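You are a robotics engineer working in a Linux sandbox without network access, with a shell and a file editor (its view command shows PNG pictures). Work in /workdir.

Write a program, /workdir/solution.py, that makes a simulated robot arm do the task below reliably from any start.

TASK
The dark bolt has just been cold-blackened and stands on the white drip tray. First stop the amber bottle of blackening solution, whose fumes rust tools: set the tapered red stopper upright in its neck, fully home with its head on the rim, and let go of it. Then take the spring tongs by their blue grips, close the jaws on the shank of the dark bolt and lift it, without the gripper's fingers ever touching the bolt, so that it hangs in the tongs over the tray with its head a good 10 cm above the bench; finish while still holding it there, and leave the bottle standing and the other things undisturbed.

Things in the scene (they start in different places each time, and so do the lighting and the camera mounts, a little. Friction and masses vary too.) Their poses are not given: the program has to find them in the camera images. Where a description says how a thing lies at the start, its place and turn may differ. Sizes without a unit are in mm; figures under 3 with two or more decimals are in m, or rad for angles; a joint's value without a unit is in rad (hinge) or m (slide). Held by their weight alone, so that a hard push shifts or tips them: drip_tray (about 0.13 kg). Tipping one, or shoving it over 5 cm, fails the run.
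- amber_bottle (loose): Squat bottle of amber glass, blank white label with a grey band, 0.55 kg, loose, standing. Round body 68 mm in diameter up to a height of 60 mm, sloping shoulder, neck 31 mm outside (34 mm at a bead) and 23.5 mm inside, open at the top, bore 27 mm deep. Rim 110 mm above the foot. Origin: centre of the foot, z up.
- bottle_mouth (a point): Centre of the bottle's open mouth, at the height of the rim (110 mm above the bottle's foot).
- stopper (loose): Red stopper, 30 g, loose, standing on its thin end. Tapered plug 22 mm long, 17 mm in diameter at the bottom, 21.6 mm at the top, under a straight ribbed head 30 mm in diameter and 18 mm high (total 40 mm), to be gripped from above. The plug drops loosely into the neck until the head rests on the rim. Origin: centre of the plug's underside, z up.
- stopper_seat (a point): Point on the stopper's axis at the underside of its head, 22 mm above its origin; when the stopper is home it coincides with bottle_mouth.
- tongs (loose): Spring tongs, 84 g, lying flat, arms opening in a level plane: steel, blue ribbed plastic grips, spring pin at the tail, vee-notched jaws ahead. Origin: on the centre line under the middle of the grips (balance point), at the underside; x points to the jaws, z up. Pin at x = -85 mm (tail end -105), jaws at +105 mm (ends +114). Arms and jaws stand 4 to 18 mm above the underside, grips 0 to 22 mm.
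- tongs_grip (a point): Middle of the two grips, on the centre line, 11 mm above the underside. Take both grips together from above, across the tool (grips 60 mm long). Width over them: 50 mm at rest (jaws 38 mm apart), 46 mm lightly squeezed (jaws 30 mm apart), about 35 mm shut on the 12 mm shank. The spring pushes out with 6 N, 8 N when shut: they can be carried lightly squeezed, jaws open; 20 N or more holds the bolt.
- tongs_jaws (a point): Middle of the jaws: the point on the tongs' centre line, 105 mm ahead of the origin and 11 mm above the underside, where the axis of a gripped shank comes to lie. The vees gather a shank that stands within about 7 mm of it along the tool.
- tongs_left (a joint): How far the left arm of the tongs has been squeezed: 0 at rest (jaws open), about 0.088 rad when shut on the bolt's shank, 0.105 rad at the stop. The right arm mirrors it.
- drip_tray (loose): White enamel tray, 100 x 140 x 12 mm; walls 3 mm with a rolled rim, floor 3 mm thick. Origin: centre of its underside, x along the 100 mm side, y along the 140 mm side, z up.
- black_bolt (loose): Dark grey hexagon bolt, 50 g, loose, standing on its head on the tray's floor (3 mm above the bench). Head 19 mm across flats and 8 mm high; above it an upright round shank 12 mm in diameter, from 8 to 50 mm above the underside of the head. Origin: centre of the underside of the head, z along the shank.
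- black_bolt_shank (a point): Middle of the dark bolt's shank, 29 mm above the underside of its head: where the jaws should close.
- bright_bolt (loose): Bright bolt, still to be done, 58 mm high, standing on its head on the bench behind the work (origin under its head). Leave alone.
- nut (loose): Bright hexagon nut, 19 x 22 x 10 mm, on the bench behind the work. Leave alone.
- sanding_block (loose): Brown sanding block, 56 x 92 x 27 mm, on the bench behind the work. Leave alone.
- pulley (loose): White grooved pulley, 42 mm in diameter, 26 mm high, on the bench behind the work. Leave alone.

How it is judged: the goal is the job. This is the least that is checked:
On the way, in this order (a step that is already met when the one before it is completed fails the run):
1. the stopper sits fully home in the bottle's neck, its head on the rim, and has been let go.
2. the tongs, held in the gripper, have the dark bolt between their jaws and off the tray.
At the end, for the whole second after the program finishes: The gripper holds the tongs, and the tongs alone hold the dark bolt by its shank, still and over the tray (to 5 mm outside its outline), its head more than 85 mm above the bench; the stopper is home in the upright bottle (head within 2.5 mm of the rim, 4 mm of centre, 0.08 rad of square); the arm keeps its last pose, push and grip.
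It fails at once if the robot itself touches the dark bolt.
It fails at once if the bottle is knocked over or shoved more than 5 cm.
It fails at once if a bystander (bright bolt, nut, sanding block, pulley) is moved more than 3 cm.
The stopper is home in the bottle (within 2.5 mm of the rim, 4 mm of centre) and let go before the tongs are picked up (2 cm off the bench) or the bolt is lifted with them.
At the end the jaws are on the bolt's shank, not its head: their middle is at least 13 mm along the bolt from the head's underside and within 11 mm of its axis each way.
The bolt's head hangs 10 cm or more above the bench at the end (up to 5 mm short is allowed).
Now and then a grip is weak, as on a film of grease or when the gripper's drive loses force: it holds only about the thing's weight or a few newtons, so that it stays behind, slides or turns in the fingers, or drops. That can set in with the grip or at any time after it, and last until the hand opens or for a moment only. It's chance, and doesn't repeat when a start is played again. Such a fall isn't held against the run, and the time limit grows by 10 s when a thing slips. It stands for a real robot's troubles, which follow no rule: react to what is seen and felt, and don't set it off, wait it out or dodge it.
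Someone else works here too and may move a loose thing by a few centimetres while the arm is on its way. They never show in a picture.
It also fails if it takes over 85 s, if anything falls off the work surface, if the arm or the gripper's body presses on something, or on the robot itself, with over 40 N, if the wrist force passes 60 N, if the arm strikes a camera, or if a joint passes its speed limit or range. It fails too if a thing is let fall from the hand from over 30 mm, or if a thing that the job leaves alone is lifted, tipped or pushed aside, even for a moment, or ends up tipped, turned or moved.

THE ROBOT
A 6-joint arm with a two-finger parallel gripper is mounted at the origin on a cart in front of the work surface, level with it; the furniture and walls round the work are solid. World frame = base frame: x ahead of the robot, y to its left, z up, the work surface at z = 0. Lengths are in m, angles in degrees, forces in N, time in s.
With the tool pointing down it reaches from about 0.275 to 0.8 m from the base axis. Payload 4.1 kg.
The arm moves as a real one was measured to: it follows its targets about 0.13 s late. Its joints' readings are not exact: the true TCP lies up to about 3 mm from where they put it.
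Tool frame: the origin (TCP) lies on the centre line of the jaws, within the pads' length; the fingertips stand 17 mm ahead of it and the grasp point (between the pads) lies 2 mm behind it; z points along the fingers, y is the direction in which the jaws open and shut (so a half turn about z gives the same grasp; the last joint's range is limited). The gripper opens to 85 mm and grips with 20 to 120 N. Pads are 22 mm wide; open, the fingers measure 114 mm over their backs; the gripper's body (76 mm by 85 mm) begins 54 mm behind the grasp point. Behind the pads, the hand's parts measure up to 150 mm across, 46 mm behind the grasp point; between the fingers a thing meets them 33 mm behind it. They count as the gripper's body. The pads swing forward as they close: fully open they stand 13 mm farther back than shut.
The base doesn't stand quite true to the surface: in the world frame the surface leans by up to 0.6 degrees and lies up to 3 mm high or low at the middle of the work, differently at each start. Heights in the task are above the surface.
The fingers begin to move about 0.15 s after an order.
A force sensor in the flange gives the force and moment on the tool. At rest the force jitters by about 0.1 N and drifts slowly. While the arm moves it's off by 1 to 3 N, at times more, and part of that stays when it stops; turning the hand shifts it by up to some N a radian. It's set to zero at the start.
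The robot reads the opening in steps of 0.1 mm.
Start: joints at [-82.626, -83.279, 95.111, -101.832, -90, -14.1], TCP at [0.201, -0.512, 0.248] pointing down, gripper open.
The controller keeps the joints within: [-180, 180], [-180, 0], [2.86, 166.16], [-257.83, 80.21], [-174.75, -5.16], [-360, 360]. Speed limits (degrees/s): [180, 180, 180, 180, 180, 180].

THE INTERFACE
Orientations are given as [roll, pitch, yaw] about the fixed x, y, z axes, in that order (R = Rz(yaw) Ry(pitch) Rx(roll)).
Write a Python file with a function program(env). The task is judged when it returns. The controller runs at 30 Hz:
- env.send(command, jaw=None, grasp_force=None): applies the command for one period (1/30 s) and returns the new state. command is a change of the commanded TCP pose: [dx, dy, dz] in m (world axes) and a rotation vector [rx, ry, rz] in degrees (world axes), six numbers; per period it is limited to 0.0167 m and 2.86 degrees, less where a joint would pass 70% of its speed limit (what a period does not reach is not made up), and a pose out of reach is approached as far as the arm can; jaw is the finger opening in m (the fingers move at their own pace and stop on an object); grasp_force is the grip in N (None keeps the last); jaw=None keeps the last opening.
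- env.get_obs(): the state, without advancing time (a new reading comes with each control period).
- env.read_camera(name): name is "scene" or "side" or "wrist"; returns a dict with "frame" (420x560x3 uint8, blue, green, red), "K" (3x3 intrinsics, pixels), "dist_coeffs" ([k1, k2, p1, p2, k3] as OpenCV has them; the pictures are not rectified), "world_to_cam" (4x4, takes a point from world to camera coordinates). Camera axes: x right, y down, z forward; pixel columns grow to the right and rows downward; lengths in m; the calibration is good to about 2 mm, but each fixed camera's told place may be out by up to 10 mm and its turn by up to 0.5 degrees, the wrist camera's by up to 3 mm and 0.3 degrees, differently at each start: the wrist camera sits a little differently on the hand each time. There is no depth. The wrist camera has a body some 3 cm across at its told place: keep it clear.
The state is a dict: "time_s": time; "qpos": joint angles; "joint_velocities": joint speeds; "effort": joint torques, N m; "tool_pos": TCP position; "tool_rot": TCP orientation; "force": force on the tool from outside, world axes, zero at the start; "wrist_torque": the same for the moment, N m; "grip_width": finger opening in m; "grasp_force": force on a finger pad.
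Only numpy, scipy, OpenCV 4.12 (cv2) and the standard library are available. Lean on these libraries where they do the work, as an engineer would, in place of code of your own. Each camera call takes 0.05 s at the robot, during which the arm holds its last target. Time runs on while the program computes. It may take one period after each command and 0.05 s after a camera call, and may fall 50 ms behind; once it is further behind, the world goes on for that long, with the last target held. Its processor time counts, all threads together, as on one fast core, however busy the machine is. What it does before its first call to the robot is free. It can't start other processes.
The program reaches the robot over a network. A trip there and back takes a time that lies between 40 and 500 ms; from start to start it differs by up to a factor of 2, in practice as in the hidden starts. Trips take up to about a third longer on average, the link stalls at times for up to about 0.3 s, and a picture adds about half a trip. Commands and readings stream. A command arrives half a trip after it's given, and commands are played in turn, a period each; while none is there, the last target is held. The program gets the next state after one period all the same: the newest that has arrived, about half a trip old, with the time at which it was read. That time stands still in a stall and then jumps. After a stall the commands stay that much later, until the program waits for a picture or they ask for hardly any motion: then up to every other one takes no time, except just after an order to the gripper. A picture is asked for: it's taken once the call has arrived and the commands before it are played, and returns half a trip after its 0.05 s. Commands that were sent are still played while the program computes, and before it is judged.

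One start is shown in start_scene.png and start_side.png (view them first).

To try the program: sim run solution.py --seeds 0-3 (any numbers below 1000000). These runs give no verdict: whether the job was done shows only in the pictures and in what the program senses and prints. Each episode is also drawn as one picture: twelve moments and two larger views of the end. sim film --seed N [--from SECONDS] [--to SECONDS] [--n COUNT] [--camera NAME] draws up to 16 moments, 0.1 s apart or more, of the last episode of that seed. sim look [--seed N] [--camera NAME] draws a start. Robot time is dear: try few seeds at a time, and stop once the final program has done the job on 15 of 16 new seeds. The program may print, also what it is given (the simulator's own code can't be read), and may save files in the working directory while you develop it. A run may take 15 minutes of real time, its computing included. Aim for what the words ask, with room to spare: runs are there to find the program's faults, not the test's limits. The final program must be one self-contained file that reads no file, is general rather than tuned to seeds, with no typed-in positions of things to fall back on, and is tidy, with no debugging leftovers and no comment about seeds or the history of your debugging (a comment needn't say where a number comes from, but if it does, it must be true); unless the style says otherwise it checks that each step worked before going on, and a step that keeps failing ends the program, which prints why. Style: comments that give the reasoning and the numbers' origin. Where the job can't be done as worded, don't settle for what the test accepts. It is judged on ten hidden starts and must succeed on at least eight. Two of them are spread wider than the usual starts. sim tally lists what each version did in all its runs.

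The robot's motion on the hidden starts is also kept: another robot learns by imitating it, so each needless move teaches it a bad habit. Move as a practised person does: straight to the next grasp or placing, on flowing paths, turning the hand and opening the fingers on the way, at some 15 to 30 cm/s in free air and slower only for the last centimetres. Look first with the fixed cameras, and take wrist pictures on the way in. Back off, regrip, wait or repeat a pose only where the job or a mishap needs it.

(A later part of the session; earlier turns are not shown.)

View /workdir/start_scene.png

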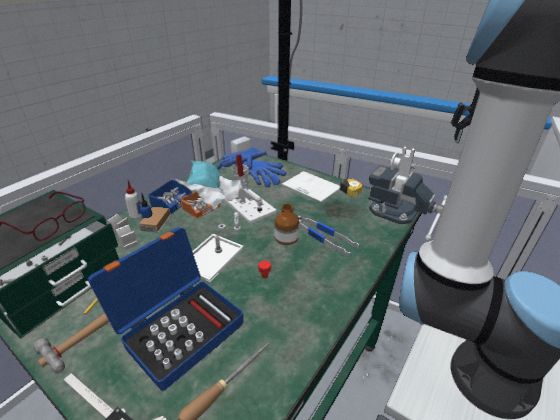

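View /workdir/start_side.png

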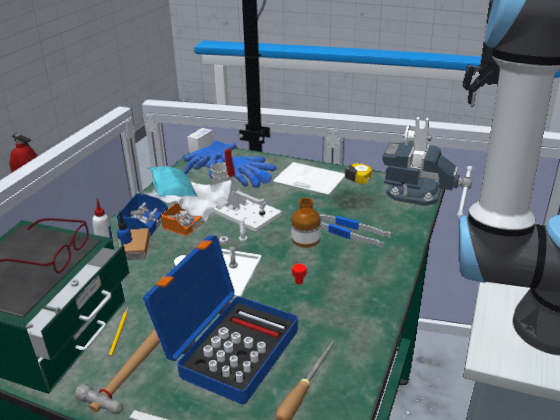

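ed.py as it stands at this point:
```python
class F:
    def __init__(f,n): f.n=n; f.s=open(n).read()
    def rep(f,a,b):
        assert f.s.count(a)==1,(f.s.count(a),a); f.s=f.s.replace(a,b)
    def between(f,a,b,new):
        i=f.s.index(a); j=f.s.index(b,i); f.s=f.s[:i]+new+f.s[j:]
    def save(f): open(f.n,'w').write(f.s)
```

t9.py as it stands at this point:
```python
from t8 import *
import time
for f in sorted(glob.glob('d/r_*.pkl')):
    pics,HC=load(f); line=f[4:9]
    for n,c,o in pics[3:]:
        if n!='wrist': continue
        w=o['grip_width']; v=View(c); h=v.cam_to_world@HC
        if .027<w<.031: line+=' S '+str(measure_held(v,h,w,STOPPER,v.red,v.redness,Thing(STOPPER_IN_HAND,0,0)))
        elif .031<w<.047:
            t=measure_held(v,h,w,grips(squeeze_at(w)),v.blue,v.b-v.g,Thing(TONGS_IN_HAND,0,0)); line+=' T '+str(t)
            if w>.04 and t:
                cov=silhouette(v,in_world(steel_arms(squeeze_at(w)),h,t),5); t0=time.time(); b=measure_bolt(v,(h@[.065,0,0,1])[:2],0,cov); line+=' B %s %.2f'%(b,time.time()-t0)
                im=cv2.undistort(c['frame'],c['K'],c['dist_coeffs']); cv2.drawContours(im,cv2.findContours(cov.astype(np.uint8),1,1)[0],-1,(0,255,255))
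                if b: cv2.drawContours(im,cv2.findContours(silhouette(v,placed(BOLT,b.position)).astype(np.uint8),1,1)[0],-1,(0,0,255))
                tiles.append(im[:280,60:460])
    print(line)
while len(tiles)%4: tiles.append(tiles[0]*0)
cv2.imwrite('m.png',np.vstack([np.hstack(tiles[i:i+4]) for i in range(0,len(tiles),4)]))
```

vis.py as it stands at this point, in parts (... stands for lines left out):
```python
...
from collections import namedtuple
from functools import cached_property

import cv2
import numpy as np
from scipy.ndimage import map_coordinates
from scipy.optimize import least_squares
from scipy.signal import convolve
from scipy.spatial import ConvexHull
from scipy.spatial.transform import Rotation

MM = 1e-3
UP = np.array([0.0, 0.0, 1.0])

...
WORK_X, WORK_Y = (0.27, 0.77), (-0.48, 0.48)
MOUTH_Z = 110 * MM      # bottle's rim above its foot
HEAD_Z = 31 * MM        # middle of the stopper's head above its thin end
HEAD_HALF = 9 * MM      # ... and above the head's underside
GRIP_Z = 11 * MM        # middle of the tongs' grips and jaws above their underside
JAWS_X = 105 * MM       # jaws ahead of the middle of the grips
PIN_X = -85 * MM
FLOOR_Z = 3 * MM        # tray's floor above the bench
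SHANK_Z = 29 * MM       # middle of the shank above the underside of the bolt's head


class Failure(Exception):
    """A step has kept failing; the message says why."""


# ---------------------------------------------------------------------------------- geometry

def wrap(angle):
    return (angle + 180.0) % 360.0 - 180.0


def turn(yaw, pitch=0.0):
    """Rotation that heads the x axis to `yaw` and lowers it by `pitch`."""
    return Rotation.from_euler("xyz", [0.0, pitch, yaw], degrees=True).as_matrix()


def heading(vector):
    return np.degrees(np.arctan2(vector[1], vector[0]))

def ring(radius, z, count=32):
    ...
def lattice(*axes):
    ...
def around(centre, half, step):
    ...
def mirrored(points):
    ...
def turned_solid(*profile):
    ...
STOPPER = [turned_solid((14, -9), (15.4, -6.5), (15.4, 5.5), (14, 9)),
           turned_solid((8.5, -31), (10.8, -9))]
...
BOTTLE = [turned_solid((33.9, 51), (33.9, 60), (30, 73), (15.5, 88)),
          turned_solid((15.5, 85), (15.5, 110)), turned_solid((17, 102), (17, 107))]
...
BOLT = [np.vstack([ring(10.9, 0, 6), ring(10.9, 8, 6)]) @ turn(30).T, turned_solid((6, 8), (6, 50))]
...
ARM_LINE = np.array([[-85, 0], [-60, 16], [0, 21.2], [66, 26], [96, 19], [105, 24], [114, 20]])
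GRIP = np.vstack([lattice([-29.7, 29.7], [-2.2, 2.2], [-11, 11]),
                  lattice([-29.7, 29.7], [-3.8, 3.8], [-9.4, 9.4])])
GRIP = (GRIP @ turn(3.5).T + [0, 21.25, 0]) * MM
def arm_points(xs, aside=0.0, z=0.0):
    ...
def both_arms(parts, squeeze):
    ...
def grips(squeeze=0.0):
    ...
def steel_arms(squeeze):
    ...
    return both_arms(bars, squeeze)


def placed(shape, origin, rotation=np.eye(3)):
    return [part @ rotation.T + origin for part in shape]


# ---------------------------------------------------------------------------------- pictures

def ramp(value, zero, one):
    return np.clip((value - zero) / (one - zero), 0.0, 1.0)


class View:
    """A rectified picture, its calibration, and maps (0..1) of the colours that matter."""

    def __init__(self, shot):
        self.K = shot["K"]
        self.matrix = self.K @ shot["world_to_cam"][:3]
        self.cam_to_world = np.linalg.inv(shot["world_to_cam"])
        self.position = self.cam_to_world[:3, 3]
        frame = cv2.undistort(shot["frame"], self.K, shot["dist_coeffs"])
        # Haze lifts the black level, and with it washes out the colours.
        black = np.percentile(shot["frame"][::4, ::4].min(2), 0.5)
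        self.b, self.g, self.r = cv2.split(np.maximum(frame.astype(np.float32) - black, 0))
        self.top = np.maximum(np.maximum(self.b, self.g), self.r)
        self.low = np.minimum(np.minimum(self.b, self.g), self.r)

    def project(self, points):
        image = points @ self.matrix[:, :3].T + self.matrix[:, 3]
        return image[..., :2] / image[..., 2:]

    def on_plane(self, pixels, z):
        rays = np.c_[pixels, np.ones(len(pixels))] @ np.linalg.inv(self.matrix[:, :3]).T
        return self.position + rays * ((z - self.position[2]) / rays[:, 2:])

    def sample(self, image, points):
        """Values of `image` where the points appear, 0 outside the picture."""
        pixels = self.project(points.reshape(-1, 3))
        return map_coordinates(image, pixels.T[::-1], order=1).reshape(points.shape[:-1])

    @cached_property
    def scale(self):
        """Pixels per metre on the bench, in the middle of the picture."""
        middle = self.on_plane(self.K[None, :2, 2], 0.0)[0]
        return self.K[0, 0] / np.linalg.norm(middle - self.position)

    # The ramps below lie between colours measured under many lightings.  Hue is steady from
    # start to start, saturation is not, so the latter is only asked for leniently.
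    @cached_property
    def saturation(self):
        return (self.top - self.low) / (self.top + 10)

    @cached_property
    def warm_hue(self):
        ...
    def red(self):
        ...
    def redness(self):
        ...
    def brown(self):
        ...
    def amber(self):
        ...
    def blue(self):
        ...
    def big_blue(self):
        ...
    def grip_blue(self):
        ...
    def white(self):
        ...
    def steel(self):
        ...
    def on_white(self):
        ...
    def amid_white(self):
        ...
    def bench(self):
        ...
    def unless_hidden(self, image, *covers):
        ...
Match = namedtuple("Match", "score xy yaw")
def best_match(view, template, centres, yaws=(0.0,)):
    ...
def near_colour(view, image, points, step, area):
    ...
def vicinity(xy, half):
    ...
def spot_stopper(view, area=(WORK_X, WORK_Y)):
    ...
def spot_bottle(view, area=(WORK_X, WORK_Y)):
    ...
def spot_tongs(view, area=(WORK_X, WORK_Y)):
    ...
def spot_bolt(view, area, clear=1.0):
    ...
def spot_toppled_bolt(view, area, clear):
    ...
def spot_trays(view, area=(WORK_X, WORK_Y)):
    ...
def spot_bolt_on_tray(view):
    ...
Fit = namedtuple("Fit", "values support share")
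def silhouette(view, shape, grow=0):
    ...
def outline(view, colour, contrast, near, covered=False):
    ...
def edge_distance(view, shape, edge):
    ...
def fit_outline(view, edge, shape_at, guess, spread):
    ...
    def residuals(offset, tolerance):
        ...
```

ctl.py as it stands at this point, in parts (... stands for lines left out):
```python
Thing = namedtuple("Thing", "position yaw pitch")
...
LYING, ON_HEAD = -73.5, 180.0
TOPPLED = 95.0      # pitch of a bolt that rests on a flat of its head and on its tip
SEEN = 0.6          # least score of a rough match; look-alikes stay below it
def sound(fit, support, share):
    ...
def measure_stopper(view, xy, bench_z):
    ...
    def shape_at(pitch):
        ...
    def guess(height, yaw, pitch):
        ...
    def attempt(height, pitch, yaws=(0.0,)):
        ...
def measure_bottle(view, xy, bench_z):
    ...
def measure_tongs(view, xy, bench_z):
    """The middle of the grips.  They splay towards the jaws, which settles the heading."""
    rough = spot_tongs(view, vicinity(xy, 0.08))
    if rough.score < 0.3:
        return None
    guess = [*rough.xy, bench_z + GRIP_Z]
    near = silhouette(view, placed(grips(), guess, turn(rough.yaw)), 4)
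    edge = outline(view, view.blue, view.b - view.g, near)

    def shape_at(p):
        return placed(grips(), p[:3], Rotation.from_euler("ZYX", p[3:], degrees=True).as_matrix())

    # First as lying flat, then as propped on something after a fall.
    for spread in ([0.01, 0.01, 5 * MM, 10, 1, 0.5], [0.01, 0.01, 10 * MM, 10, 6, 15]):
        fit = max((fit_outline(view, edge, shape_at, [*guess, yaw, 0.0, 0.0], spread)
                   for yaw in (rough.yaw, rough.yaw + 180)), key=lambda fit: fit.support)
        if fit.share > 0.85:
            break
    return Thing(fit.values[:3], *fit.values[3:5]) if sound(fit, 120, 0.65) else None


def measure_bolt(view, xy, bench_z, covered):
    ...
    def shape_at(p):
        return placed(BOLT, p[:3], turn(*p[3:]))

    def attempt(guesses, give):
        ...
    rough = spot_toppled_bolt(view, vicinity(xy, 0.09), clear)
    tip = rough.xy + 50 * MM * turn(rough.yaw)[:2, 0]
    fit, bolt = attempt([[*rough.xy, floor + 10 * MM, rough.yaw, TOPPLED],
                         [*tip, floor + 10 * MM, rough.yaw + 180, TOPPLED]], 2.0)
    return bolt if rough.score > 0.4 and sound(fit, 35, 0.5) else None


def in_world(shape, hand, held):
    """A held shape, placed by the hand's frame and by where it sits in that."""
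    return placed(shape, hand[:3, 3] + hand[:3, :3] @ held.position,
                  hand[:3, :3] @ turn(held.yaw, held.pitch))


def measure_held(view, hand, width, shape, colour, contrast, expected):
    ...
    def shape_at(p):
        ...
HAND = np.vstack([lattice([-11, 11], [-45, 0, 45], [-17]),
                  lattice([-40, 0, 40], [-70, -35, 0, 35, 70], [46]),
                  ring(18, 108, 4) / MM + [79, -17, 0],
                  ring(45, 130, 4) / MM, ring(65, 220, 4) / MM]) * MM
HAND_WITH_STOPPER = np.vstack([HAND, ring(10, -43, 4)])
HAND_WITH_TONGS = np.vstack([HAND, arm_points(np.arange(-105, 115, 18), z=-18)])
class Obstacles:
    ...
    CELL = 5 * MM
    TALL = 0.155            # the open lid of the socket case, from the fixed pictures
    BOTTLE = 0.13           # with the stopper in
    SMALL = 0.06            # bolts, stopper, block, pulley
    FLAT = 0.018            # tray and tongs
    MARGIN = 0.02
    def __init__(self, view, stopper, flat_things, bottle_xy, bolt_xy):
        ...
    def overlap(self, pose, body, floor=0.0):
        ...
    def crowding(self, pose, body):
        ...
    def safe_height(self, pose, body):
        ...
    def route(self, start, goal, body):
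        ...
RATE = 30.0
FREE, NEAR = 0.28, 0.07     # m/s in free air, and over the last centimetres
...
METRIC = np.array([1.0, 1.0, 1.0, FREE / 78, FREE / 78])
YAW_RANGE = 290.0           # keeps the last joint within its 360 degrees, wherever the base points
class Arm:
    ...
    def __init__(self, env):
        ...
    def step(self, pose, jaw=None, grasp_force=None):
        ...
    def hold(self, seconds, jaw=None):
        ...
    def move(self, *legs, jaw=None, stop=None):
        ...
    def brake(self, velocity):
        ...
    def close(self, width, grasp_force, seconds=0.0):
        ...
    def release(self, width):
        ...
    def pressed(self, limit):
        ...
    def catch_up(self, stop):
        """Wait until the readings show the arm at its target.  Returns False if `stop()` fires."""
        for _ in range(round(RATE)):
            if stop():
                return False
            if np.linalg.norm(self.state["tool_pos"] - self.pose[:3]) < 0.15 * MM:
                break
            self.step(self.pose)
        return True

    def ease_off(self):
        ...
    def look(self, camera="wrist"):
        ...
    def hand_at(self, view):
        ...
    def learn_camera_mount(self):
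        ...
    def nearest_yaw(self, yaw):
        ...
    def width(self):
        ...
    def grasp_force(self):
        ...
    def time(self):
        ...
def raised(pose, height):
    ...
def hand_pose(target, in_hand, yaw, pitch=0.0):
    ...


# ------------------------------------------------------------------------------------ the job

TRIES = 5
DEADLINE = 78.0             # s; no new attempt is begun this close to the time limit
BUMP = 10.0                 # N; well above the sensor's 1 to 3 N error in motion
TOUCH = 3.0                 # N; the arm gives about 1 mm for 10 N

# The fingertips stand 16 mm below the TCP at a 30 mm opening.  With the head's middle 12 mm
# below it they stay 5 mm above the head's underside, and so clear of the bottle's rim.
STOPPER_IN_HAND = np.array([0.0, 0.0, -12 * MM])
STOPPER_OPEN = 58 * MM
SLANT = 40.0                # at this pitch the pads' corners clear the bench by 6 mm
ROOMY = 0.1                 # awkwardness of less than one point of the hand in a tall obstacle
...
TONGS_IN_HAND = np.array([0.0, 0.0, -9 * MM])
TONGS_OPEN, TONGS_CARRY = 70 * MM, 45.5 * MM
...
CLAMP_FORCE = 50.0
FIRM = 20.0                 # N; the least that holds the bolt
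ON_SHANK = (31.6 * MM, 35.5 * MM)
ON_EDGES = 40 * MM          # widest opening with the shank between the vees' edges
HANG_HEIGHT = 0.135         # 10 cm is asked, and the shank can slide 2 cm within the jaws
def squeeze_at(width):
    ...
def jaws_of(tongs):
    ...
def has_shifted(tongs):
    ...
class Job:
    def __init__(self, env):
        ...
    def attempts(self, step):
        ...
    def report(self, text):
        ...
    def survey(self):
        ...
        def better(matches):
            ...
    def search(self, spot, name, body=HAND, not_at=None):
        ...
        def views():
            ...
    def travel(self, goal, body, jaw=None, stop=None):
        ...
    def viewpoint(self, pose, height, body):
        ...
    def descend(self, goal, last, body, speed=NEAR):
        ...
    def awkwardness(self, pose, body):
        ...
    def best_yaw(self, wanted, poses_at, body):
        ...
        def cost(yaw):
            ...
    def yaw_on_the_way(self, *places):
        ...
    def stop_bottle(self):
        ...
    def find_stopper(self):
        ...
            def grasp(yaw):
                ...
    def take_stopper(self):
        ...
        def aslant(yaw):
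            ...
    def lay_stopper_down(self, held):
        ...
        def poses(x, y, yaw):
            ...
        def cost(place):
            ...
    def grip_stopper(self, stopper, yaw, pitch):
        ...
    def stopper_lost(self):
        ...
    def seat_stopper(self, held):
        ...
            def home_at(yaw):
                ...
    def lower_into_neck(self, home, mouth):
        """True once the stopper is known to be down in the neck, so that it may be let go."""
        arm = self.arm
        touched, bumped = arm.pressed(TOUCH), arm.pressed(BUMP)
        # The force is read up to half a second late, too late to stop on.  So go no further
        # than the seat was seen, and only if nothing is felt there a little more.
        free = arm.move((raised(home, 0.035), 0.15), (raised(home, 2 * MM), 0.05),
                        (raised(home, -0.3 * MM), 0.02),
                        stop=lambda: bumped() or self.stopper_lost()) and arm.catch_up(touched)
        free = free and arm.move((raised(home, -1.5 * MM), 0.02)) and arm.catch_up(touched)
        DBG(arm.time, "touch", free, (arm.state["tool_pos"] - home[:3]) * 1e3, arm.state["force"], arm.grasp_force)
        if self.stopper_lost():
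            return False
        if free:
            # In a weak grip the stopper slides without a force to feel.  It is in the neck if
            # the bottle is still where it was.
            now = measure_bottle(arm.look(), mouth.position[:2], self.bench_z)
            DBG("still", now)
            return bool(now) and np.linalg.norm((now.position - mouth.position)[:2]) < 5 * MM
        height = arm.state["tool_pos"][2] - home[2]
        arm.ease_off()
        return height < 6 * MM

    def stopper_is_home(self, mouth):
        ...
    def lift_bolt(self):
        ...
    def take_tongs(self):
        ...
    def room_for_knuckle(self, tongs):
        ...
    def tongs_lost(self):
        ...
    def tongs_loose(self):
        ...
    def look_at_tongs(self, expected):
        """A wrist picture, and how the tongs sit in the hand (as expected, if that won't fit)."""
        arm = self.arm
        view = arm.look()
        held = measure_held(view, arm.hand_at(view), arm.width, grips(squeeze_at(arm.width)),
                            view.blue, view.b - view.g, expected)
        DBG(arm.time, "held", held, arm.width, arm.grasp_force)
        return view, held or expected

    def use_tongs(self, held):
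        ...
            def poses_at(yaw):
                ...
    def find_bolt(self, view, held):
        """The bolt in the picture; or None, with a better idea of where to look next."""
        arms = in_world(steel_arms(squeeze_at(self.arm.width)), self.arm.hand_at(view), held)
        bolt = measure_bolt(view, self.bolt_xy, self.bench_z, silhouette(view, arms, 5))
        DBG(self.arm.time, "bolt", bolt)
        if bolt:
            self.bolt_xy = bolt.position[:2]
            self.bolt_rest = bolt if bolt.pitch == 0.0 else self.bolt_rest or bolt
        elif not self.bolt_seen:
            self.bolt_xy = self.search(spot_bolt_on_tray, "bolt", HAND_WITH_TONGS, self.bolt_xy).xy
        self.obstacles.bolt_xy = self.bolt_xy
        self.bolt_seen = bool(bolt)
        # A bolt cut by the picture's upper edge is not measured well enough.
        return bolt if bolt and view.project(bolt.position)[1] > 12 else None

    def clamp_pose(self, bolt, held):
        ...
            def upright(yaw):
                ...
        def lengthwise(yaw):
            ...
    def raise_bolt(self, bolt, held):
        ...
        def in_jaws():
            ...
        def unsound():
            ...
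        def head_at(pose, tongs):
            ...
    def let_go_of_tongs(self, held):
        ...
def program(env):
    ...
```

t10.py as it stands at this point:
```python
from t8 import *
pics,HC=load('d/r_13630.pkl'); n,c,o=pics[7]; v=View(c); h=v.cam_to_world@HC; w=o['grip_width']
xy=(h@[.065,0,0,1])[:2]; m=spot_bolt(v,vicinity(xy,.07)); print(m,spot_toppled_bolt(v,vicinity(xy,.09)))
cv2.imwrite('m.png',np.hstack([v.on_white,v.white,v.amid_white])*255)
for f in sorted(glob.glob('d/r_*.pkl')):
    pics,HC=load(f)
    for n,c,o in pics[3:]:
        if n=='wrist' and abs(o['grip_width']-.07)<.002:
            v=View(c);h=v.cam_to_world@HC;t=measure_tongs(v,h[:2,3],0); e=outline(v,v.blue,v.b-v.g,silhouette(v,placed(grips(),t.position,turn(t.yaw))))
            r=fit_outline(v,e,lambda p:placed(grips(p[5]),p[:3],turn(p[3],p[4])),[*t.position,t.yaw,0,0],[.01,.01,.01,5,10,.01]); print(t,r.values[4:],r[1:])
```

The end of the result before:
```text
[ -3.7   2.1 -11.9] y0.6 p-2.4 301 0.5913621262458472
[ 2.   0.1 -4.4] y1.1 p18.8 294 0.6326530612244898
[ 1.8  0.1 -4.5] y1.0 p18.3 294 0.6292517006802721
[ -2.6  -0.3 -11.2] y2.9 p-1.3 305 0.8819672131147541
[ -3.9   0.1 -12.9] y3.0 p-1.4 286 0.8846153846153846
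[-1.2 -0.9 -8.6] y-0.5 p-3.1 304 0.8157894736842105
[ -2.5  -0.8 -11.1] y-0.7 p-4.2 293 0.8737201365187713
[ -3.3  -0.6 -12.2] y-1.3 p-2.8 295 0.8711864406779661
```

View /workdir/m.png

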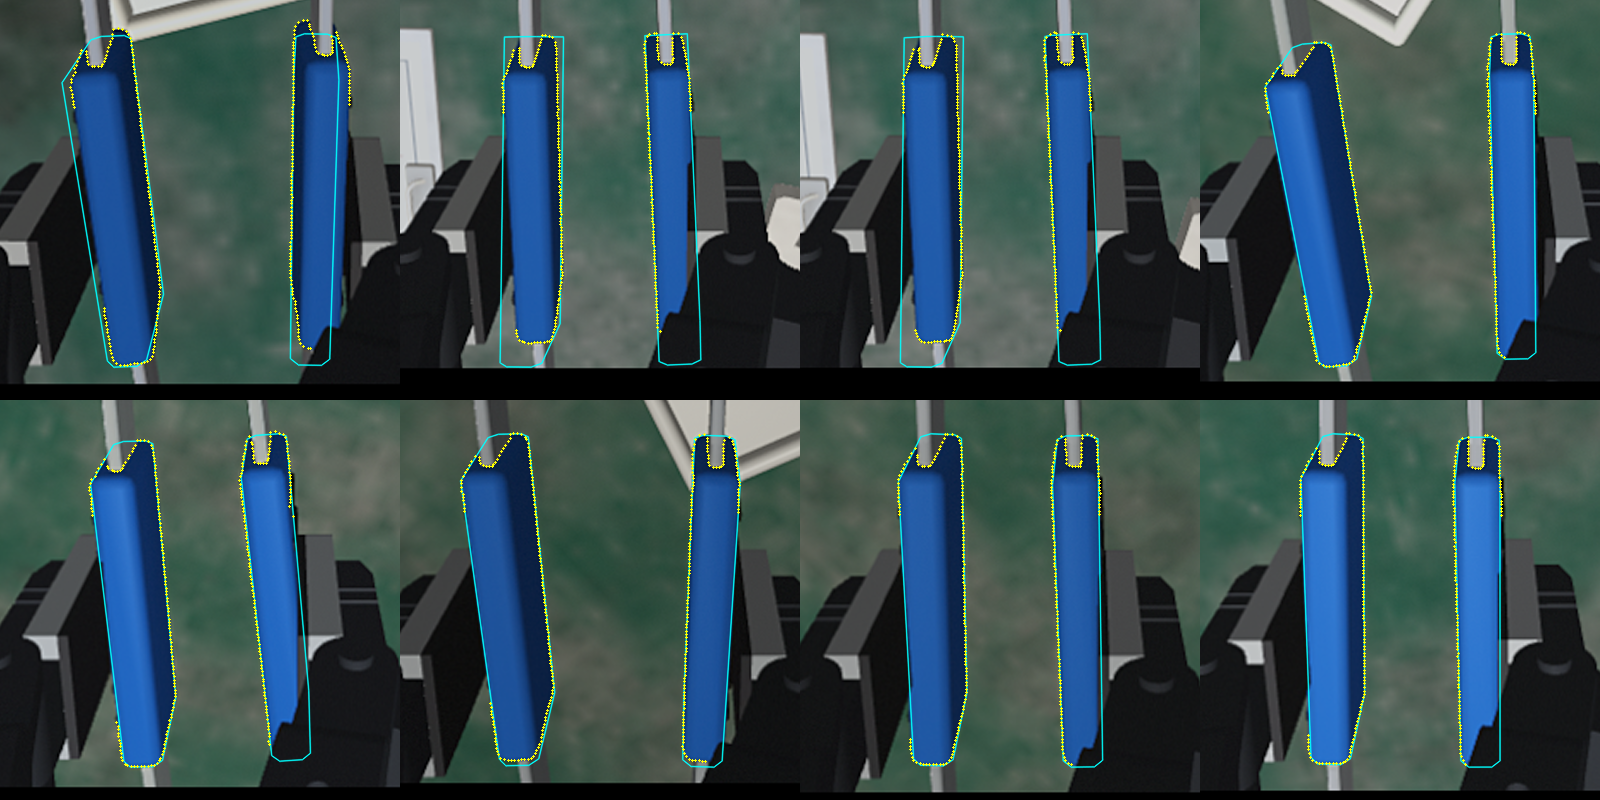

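```bash
cd /workdir; python3 - <<'E'
from ed import F
f=F('vis.py')
f.rep('''def turn(yaw, pitch=0.0):
    """Rotation that heads the x axis to `yaw` and lowers it by `pitch`."""
    return Rotation.from_euler("xyz", [0.0, pitch, yaw], degrees=True).as_matrix()''','''def turn(yaw, pitch=0.0, roll=0.0):
    """Rotation that heads the x axis to `yaw`, lowers it by `pitch` and rolls about it."""
    return Rotation.from_euler("xyz", [roll, pitch, yaw], degrees=True).as_matrix()''')
f.rep('''    @cached_property
    def white(self):''','''    @cached_property
    def whole_blue(self):
        """Blue, with the notches filled that the steel arms leave in the grips' ends."""
        return cv2.morphologyEx(self.blue, cv2.MORPH_CLOSE, np.ones((17, 17)))

    @cached_property
    def white(self):''')
f.save()
f=F('ctl.py')
f.rep('Rotation.from_euler("ZYX", p[3:], degrees=True).as_matrix()','turn(*p[3:])')
f.s=f.s.replace("view.blue, view.b - view.g","view.whole_blue, view.b - view.g")
f.between("def in_world(","# ----------------------------------------------------------",'''def in_world(shape, hand, position, *angles):
    """A held shape, placed by the hand's frame and by where it sits in that."""
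    return placed(shape, hand[:3, 3] + hand[:3, :3] @ position, hand[:3, :3] @ turn(*angles))


def measure_held(view, hand, width, shape, colour, contrast, expected):
    """Where a held thing sits in the hand's frame, as this camera sees it."""
    def shape_at(p):
        return in_world(shape, hand, p[:3], *p[3:])

    guess = np.r_[expected.position, 0.0, expected.pitch, 0.0]
    pad = lattice([-11, 11], [0, 8], [-16, 22]) * MM + [0, width / 2, 0]
    pads = silhouette(view, in_world([pad, pad * [1, -1, 1]], hand, np.zeros(3), 0.0), 8)
    edge = outline(view, colour, contrast, silhouette(view, shape_at(guess), 6), pads)
    # First as it was gripped, then as gripped askew, then as having swung between the pads.
    snug, askew, swung = ([2 * MM] * 3 + [1, 2, 0.1], [4 * MM] * 3 + [3, 3, 10],
                          [0.01, 2 * MM, 0.01, 1, 20, 1])
    fits = []
    for pitch, spread in ((0, snug), (0, askew), (0, swung), (25, swung), (50, swung), (-25, swung)):
        fits.append(fit_outline(view, edge, shape_at, guess + [0, 0, 0, 0, pitch, 0], spread))
        if fits[-1].share > 0.8:
            break
    fit = max(fits, key=lambda fit: fit.support)
    return Thing(fit.values[:3], *fit.values[3:5]) if sound(fit, 40, 0.5) else None


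''')
f.rep("self.arm.hand_at(view), held)\n        bolt =","self.arm.hand_at(view), *held)\n        bolt =")
f.rep("self.pose[:3]) < 0.15 * MM","self.pose[:3]) < 0.3 * MM")
f.rep("TOUCH = 3.0 ","TOUCH = 2.5 ")
f.rep("(raised(home, -0.3 * MM), 0.02)","(raised(home, -0.4 * MM), 0.02)")
f.rep("raised(home, -1.5 * MM)","raised(home, -1.7 * MM)")
f.save()
E
cat vis.py ctl.py wrap.py > dev.py; sed -i 's/v\.blue,v\.b-v\.g/v.whole_blue,v.b-v.g/g; s/h,t),5)/h,*t),5)/' t9.py t10.py; python3 t9.py | sed 's/ B [^T]*/ /g' | cut -c1-230; python3 t10.py 2>/dev/null | tail -n +2
```

```text
02248 S [  1.2   2.2 -12.1] y0.0 p1.0 S [ 5.7  1.7 -9.1] y0.4 p-24.3 T [-1.2  2.1 -9.3] y0.8 p-2.3 T [ -2.7   2.4 -11.4] y0.9 p-2.7
13630 S [ -0.5  -0.3 -13. ] y-0.1 p0.4 T [-0.3 -0.5 -8.4] y-0.2 p-1.6 T [ -1.7  -0.4 -11.2] y-0.4 p-2.5
18775 S [ -0.7  -0.7 -12.8] y-0.1 p0.2 T [ 0.2 -0.8 -7.9] y-0.8 p-3.0 T [ -1.8  -0.6 -12. ] y-0.9 p-2.8
19839 S [  0.1   1.5 -12.6] y0.0 p0.5 T [-0.4  1.6 -9. ] y0.1 p-2.9 T [ -2.1   1.7 -11.5] y0.3 p-2.5
23560 S [  0.4   0.7 -12. ] y-0.0 p0.3 T None T [ -2.2   1.4 -12.7] y0.3 p-1.9 T [ -2.6   1.1 -12.6] y-0.6 p-3.2 T [ -2.6   1.1 -12.6] y-0.6 p-3.1 T [ -2.6   1.1 -12.6] y-0.6 p-3.3
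39296 S [  2.5  -1.3 -14. ] y-0.7 p-28.4 T [-1.3 -0.6 -8.5] y-1.1 p-2.5 T [ -3.2  -0.7 -12. ] y-1.3 p-2.7
45606 S [ -0.3  -1.5 -12.6] y-0.1 p-0.1 T [-1.1 -1.5 -9.3] y-0.9 p-2.2 T [ -2.5  -1.6 -11.9] y-1.2 p-3.4
56391 S [  0.3  -0.1 -11.5] y0.0 p0.9 T [ 0.1  0.  -8.4] y-0.5 p-2.9 T [ -1.7   0.2 -11.5] y-0.6 p-2.8
59666 S [  1.    1.6 -12.1] y0.1 p1.0 T [-0.8  1.5 -8.7] y0.1 p-3.0 T [ -2.2   1.7 -11.1] y0.2 p-2.3
66363 S [ -0.   -1.  -12.2] y-0.0 p1.0 T [ 0.2 -1.2 -9. ] y-0.2 p-1.3 T [ 0.  -1.2 -9.4] y-0.3 p-1.8 T [  0.7  -1.3 -10.2] y-0.8 p-10.1 T [  0.7  -1.3 -10.2] y-0.8 p-10.2
66722 S [ -0.2  -2.  -13.7] y-0.0 p0.7 T [-1.2 -2.1 -8.5] y-1.0 p-1.0 T [-1.2 -2.1 -8.4] y-1.0 p-1.0 T [-1.1 -2.1 -8.4] y-1.0 p-1.1 T [ -2.9  -2.1 -12. ] y-1.3 p-2.0
69482 S [  0.6  -0.6 -11.2] y0.0 p0.2 T [-0.9 -0.9 -8.7] y-0.6 p-3.6 T [ -2.4  -0.8 -11. ] y-0.6 p-4.0
77901 S [  0.5   0.7 -14.9] y-0.1 p0.5 T [-1.1  0.8 -9.2] y-0.1 p-3.5 T [ -2.5   0.9 -11.5] y-0.1 p-3.5
83432 S [  0.2   0.4 -12.1] y-0.1 p0.4 T [-0.2  0.5 -9. ] y-0.3 p-3.1 T [-0.4  0.5 -9.4] y-0.3 p-3.7 T [ 0.2  0.2 -9.6] y-0.7 p-10.7 T [ 0.3  0.2 -9.6] y-0.7 p-10.7
84103 S [ -0.1  -0.2 -12.4] y-0.1 p0.1 T [ -2.4  -0.4 -11. ] y2.9 p-1.1 T [ -3.8   0.  -12.8] y3.1 p-1.3
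86558 S [  0.4  -0.5 -12.1] y-0.1 p0.7 T [-0.2 -0.6 -8.4] y-0.2 p-2.3 T [ -1.9  -0.5 -11. ] y-0.2 p-2.4
90066 S [ -0.   -0.2 -12.5] y-0.1 p0.8 T [-1.2 -0.4 -9. ] y-0.3 p-2.4 T [ -2.8  -0.3 -12.1] y-0.5 p-2.5
91307 S [ -0.3  -1.  -12.7] y-0.1 p0.0 T [ 0.2 -1.3 -6.7] y-0.7 p-3.8 T [-1.6 -1.2 -9.9] y-0.7 p-2.7
96885 S [  0.1  -0.9 -12.1] y-0.1 p0.7 T [ 1.  -1.1 -7.3] y-0.3 p-1.5 T [ -1.1  -0.8 -12. ] y-0.5 p-1.7
99054 S [ -0.   -1.7 -11.9] y0.0 p0.4 T [-1.4 -1.7 -8.6] y-0.1 p-2.0 T [ -2.8  -1.5 -11.3] y-0.3 p-2.8
```

```bash
cd /workdir; cat vis.py ctl.py | grep -v 'DBG(' | grep -v 'from scipy.signal' > solution.py; awk 'length>100{print FILENAME": "FNR}' solution.py; wc -l solution.py; sed -n 1,330p solution.py
```

```bash
cd /workdir; sed -n 330,760p solution.py
```

```bash
cd /workdir; sed -n '760,$p' solution.py
```

```text
solution.py: 567
solution.py: 934
solution.py: 1261
1297 solution.py
"""Stop the amber bottle, then lift the dark bolt with the spring tongs.

The two fixed cameras say roughly where the things are (1 to 2 cm).  On the way in to each
thing a wrist picture is taken, and the thing's known shape is fitted to its outline.  Whatever
the hand holds is measured in the same picture as the place it must go to, so the errors of the
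camera mount and of the joints drop out.  Every grip is watched; a thing that slips is looked
for and taken again.

Lengths are in m and angles in degrees.  Sizes are the task sheet's unless a comment says
otherwise.  A hand pose is [x, y, z, yaw, pitch]: yaw is the heading of the tool's x axis (the
camera's side), pitch lowers that side.
"""
from collections import namedtuple
from functools import cached_property

import cv2
import numpy as np
from scipy.ndimage import map_coordinates
from scipy.optimize import least_squares
from scipy.spatial import ConvexHull
from scipy.spatial.transform import Rotation

MM = 1e-3
UP = np.array([0.0, 0.0, 1.0])

# The search covers the bench as far as the arm can work on it with the tool pointing down.
WORK_X, WORK_Y = (0.27, 0.77), (-0.48, 0.48)

MOUTH_Z = 110 * MM      # bottle's rim above its foot
HEAD_Z = 31 * MM        # middle of the stopper's head above its thin end
HEAD_HALF = 9 * MM      # ... and above the head's underside
GRIP_Z = 11 * MM        # middle of the tongs' grips and jaws above their underside
JAWS_X = 105 * MM       # jaws ahead of the middle of the grips
PIN_X = -85 * MM
FLOOR_Z = 3 * MM        # tray's floor above the bench
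SHANK_Z = 29 * MM       # middle of the shank above the underside of the bolt's head


class Failure(Exception):
    """A step has kept failing; the message says why."""


# ---------------------------------------------------------------------------------- geometry

def wrap(angle):
    return (angle + 180.0) % 360.0 - 180.0


def turn(yaw, pitch=0.0, roll=0.0):
    """Rotation that heads the x axis to `yaw`, lowers it by `pitch` and rolls about it."""
    return Rotation.from_euler("xyz", [roll, pitch, yaw], degrees=True).as_matrix()


def heading(vector):
    return np.degrees(np.arctan2(vector[1], vector[0]))


def ring(radius, z, count=32):
    angle = np.linspace(0.0, 2 * np.pi, count, endpoint=False)
    return np.c_[radius * np.cos(angle), radius * np.sin(angle), np.full(count, z)] * MM


def lattice(*axes):
    return np.stack(np.meshgrid(*axes, indexing="ij"), -1).reshape(-1, len(axes)).astype(float)


def around(centre, half, step):
    span = np.arange(-half, half + step / 2, step)
    return lattice(span, span) + centre[:2]


def mirrored(points):
    return np.vstack([points, points * [1, -1, 1]])


def turned_solid(*profile):
    """Points whose hull is a convex solid of revolution, from (radius, height) pairs in mm."""
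    return np.vstack([ring(radius, z) for radius, z in profile])


# Shapes are lists of convex parts.  The stopper's origin is the middle of its head; the ribs
# and chamfers were read from wrist pictures.
STOPPER = [turned_solid((14, -9), (15.4, -6.5), (15.4, 5.5), (14, 9)),
           turned_solid((8.5, -31), (10.8, -9))]
# Only the amber above the label; the label's top, the shoulder and the bead were read from
# wrist pictures.
BOTTLE = [turned_solid((33.9, 51), (33.9, 60), (30, 73), (15.5, 88)),
          turned_solid((15.5, 85), (15.5, 110)), turned_solid((17, 102), (17, 107))]
# A flat of the hexagon faces along x, so that pitching the bolt lays it on that flat.
BOLT = [np.vstack([ring(10.9, 0, 6), ring(10.9, 8, 6)]) @ turn(30).T, turned_solid((6, 8), (6, 50))]

# The left arm of the tongs at rest, read from wrist pictures (x, y in mm): its centre line
# from pin to jaw, and its grip, a box with chamfered edges that splays by 3.5 degrees.
ARM_LINE = np.array([[-85, 0], [-60, 16], [0, 21.2], [66, 26], [96, 19], [105, 24], [114, 20]])
GRIP = np.vstack([lattice([-29.7, 29.7], [-2.2, 2.2], [-11, 11]),
                  lattice([-29.7, 29.7], [-3.8, 3.8], [-9.4, 9.4])])
GRIP = (GRIP @ turn(3.5).T + [0, 21.25, 0]) * MM


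def arm_points(xs, aside=0.0, z=0.0):
    """Points along both arms, origin in the middle of the grips."""
    xs = np.asarray(xs, float)
    return mirrored(np.c_[xs, np.interp(xs, *ARM_LINE.T) + aside, np.full(len(xs), z)] * MM)


def both_arms(parts, squeeze):
    """Parts of the left arm and their mirror images, swung in by `squeeze` degrees."""
    left = [(part - [PIN_X, 0, 0]) @ turn(-squeeze).T + [PIN_X, 0, 0] for part in parts]
    return left + [part * [1, -1, 1] for part in left]


def grips(squeeze=0.0):
    return both_arms([GRIP], squeeze)


def steel_arms(squeeze):
    section = lattice([0], [-1.5, 1.5], [-7, 7])
    bars = [np.vstack([section + [*a, 0], section + [*b, 0]]) * MM
            for a, b in zip(ARM_LINE, ARM_LINE[1:])]
    return both_arms(bars, squeeze)


def placed(shape, origin, rotation=np.eye(3)):
    return [part @ rotation.T + origin for part in shape]


# ---------------------------------------------------------------------------------- pictures

def ramp(value, zero, one):
    return np.clip((value - zero) / (one - zero), 0.0, 1.0)


class View:
    """A rectified picture, its calibration, and maps (0..1) of the colours that matter."""

    def __init__(self, shot):
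        self.K = shot["K"]
        self.matrix = self.K @ shot["world_to_cam"][:3]
        self.cam_to_world = np.linalg.inv(shot["world_to_cam"])
        self.position = self.cam_to_world[:3, 3]
        frame = cv2.undistort(shot["frame"], self.K, shot["dist_coeffs"])
        # Haze lifts the black level, and with it washes out the colours.
        black = np.percentile(shot["frame"][::4, ::4].min(2), 0.5)
        self.b, self.g, self.r = cv2.split(np.maximum(frame.astype(np.float32) - black, 0))
        self.top = np.maximum(np.maximum(self.b, self.g), self.r)
        self.low = np.minimum(np.minimum(self.b, self.g), self.r)

    def project(self, points):
        image = points @ self.matrix[:, :3].T + self.matrix[:, 3]
        return image[..., :2] / image[..., 2:]

    def on_plane(self, pixels, z):
        rays = np.c_[pixels, np.ones(len(pixels))] @ np.linalg.inv(self.matrix[:, :3]).T
        return self.position + rays * ((z - self.position[2]) / rays[:, 2:])

    def sample(self, image, points):
        """Values of `image` where the points appear, 0 outside the picture."""
        pixels = self.project(points.reshape(-1, 3))
        return map_coordinates(image, pixels.T[::-1], order=1).reshape(points.shape[:-1])

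    @cached_property
    def scale(self):
        """Pixels per metre on the bench, in the middle of the picture."""
        middle = self.on_plane(self.K[None, :2, 2], 0.0)[0]
        return self.K[0, 0] / np.linalg.norm(middle - self.position)

    # The ramps below lie between colours measured under many lightings.  Hue is steady from
    # start to start, saturation is not, so the latter is only asked for leniently.
    @cached_property
    def saturation(self):
        return (self.top - self.low) / (self.top + 10)

    @cached_property
    def warm_hue(self):
        """0 for red, about 0.45 for amber, 1 for yellow, more for all other colours."""
        return np.abs(self.g - self.b) / np.maximum(self.r - self.low, 1e-3)

    @cached_property
    def red(self):
        # The large offset keeps out the glow that a bright stopper casts on the black fingers.
        return ramp(self.warm_hue, 0.28, 0.18) * ramp((self.r - self.g) / (self.r + 70), 0.2, 0.36)

    @cached_property
    def redness(self):
        """Linear in the colours, and near 0 for amber glass as well as for grey."""
        return self.r - 2 * self.g + self.b

    @cached_property
    def brown(self):
        """Amber glass, but also wood and the sanding block."""
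        return ramp(self.warm_hue, 0.26, 0.36) * ramp(self.warm_hue, 0.8, 0.68) \
            * ramp((self.r - self.b) / (self.r + 20), 0.15, 0.35)

    @cached_property
    def amber(self):
        """The glass is nearly as saturated as the picture's strongest colours; wood is not."""
        level = np.percentile(self.saturation[::3, ::3], 97)
        return self.brown * ramp(self.saturation / level, 0.62, 0.85)

    @cached_property
    def blue(self):
        return ramp((self.b - self.r) / (self.b + 20), 0.25, 0.45) \
            * ramp((self.b - self.g) / (self.b + 20), 0.1, 0.25)

    @cached_property
    def big_blue(self):
        """Blue things far larger than the grips (a case, gloves)."""
        _, labels, stats, _ = cv2.connectedComponentsWithStats((self.blue > 0.5).astype(np.uint8))
        big = stats[:, cv2.CC_STAT_AREA] > (0.08 * self.scale) ** 2
        big[0] = False
        return cv2.dilate(big[labels].astype(np.float32), np.ones((3, 3)))

    @cached_property
    def grip_blue(self):
        return self.blue * (1 - self.big_blue)

    @cached_property
    def whole_blue(self):
        """Blue, with the notches filled that the steel arms leave in the grips' ends."""
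        return cv2.morphologyEx(self.blue, cv2.MORPH_CLOSE, np.ones((17, 17)))

    @cached_property
    def white(self):
        level = np.percentile(self.low[::3, ::3], 99)
        return ramp(self.low / level, 0.55, 0.8)

    @cached_property
    def steel(self):
        """Thin things paler than the green bench."""
        return ramp(cv2.morphologyEx(self.low, cv2.MORPH_TOPHAT, np.ones((7, 7))), 5, 40)

    @cached_property
    def on_white(self):
        """Grey things, no larger than the bolt, that stand against white."""
        size = int(0.014 * self.scale) * 2 + 1
        ground = cv2.morphologyEx(self.low, cv2.MORPH_CLOSE, np.ones((size, size)))
        return ramp(self.low / (ground + 1), 0.95, 0.8) * ramp(self.saturation, 0.3, 0.18)

    @cached_property
    def amid_white(self):
        return ramp(cv2.blur(self.white, (int(0.04 * self.scale),) * 2), 0.2, 0.3)

    @cached_property
    def bench(self):
        """Green paint or the grey smudges on it."""
        b, g, r = (cv2.blur(channel, (3, 3)) for channel in (self.b, self.g, self.r))
        return ramp(g - np.maximum(b, r), -3, 1) * (1 - self.white)

    def unless_hidden(self, image, *covers):
        """`image`, but undecided wherever something tall may be in the way."""
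        return np.maximum(image, 0.4 * np.maximum.reduce(covers))


# ------------------------------------------------------------------------------ rough search

Match = namedtuple("Match", "score xy yaw")


def best_match(view, template, centres, yaws=(0.0,)):
    """Try a template, a list of (weight, map, points), at each place and heading."""
    if len(centres) == 0:
        return Match(-1.0, np.zeros(2), 0.0)
    origins = np.c_[centres, np.zeros(len(centres))][:, None]
    scores = np.array([
        sum(weight * view.sample(image, origins + points @ rotation.T).mean(1)
            for weight, image, points in template)
        for rotation in map(turn, yaws)])
    row, column = np.unravel_index(scores.argmax(), scores.shape)
    return Match(scores[row, column], centres[column], yaws[row])


def near_colour(view, image, points, step, area):
    """Those places of a grid over `area` at which one of `points` shows the colour."""
    centres = lattice(np.arange(*area[0], step), np.arange(*area[1], step))
    origins = np.c_[centres, np.zeros(len(centres))][:, None]
    return centres[view.sample(image, origins + points).max(1) > 0.5]


def vicinity(xy, half):
    return (xy[0] - half, xy[0] + half), (xy[1] - half, xy[1] + half)


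def spot_stopper(view, area=(WORK_X, WORK_Y)):
    inside = np.vstack([ring(11, 36, 8), ring(5, 22, 4), ring(4, 8, 4)])
    template = [(1.0, view.red, inside), (-1.0, view.red, ring(42, 28, 16))]
    return best_match(view, template, near_colour(view, view.red, ring(1, 31, 1), 4 * MM, area))


def spot_bottle(view, area=(WORK_X, WORK_Y)):
    """Amber shoulder and neck with none beside them; x points away from the camera."""
    amber = view.unless_hidden(view.amber, view.big_blue)
    body = np.vstack([ring(29, 62, 12), ring(20, 76, 8), ring(11, 92, 4), ring(12, 106, 6)])
    beside = mirrored(np.array([[0, 41, 62], [20, 38, 62], [0, 40, 85]]) * MM)
    template = [(1.0, amber, body), (-0.25, view.amber, beside)]
    centres = near_colour(view, view.amber, ring(22, 70, 4), 5 * MM, area)
    return best_match(view, template, centres, [heading(np.mean(area, 1) - view.position[:2])])


def spot_tongs(view, area=(WORK_X, WORK_Y)):
    """The grips give the place and the line; the steel arms tell jaws from tail."""
    blue = view.unless_hidden(view.grip_blue, view.amber)
    grip = arm_points(np.arange(-26, 27, 13), z=15)
    beyond = np.vstack([arm_points([-42, 42], z=15), arm_points([-15, 15], aside=22, z=15)])
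    template = [(1.0, blue, grip), (-0.5, view.grip_blue, beyond)]
    centres = near_colour(view, view.grip_blue, ring(21, 15, 8), 6 * MM, area)
    rough = best_match(view, template, centres, np.arange(0.0, 180.0, 15.0))
    steel = np.vstack([arm_points([-78, -70, -62, -50, 45, 60, 75, 90, 100, 110], z=14),
                       ring(4, 18, 4) + [PIN_X, 0, 0]])
    yaws = rough.yaw + np.add.outer([0.0, 180.0], np.arange(-15.0, 16.0, 3.0)).ravel()
    fine = best_match(view, template + [(0.7, view.steel, steel)],
                      around(rough.xy, 9 * MM, 3 * MM), yaws)
    return fine._replace(score=fine.score / 1.7)


def spot_bolt(view, area, clear=1.0):
    """A grey upright with white to its left and right; x points away from the camera.
    `clear` masks out what the hand holds."""
    inside = np.vstack([ring(7, 9, 6), ring(3, 20, 3), ring(3, 33, 3), ring(3, 46, 3)])
    beside = mirrored(np.array([[0, 16, 5], [-11, 12, 3], [-16, 0, 3], [0, 16, 20]]) * MM)
    grey = view.on_white * view.amid_white
    template = [(1.0, grey * (0.4 + 0.6 * clear), inside), (-1.0, (1 - view.white) * clear, beside)]
    centres = near_colour(view, grey, ring(1, 12, 1), 2 * MM, area)
    return best_match(view, template, centres, [heading(np.mean(area, 1) - view.position[:2])])


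def spot_toppled_bolt(view, area, clear):
    """A grey bar with a wider head, and white all round; x runs from the head to the tip."""
    inside = mirrored(np.array([[4, 7, 13], [16, 3, 13], [26, 3, 12], [36, 3, 11], [46, 3, 10]]))
    beside = mirrored(np.array([[-7, 3, 10], [20, 11, 10], [32, 11, 9], [44, 11, 8], [57, 2, 8]]))
    grey = view.on_white * view.amid_white
```

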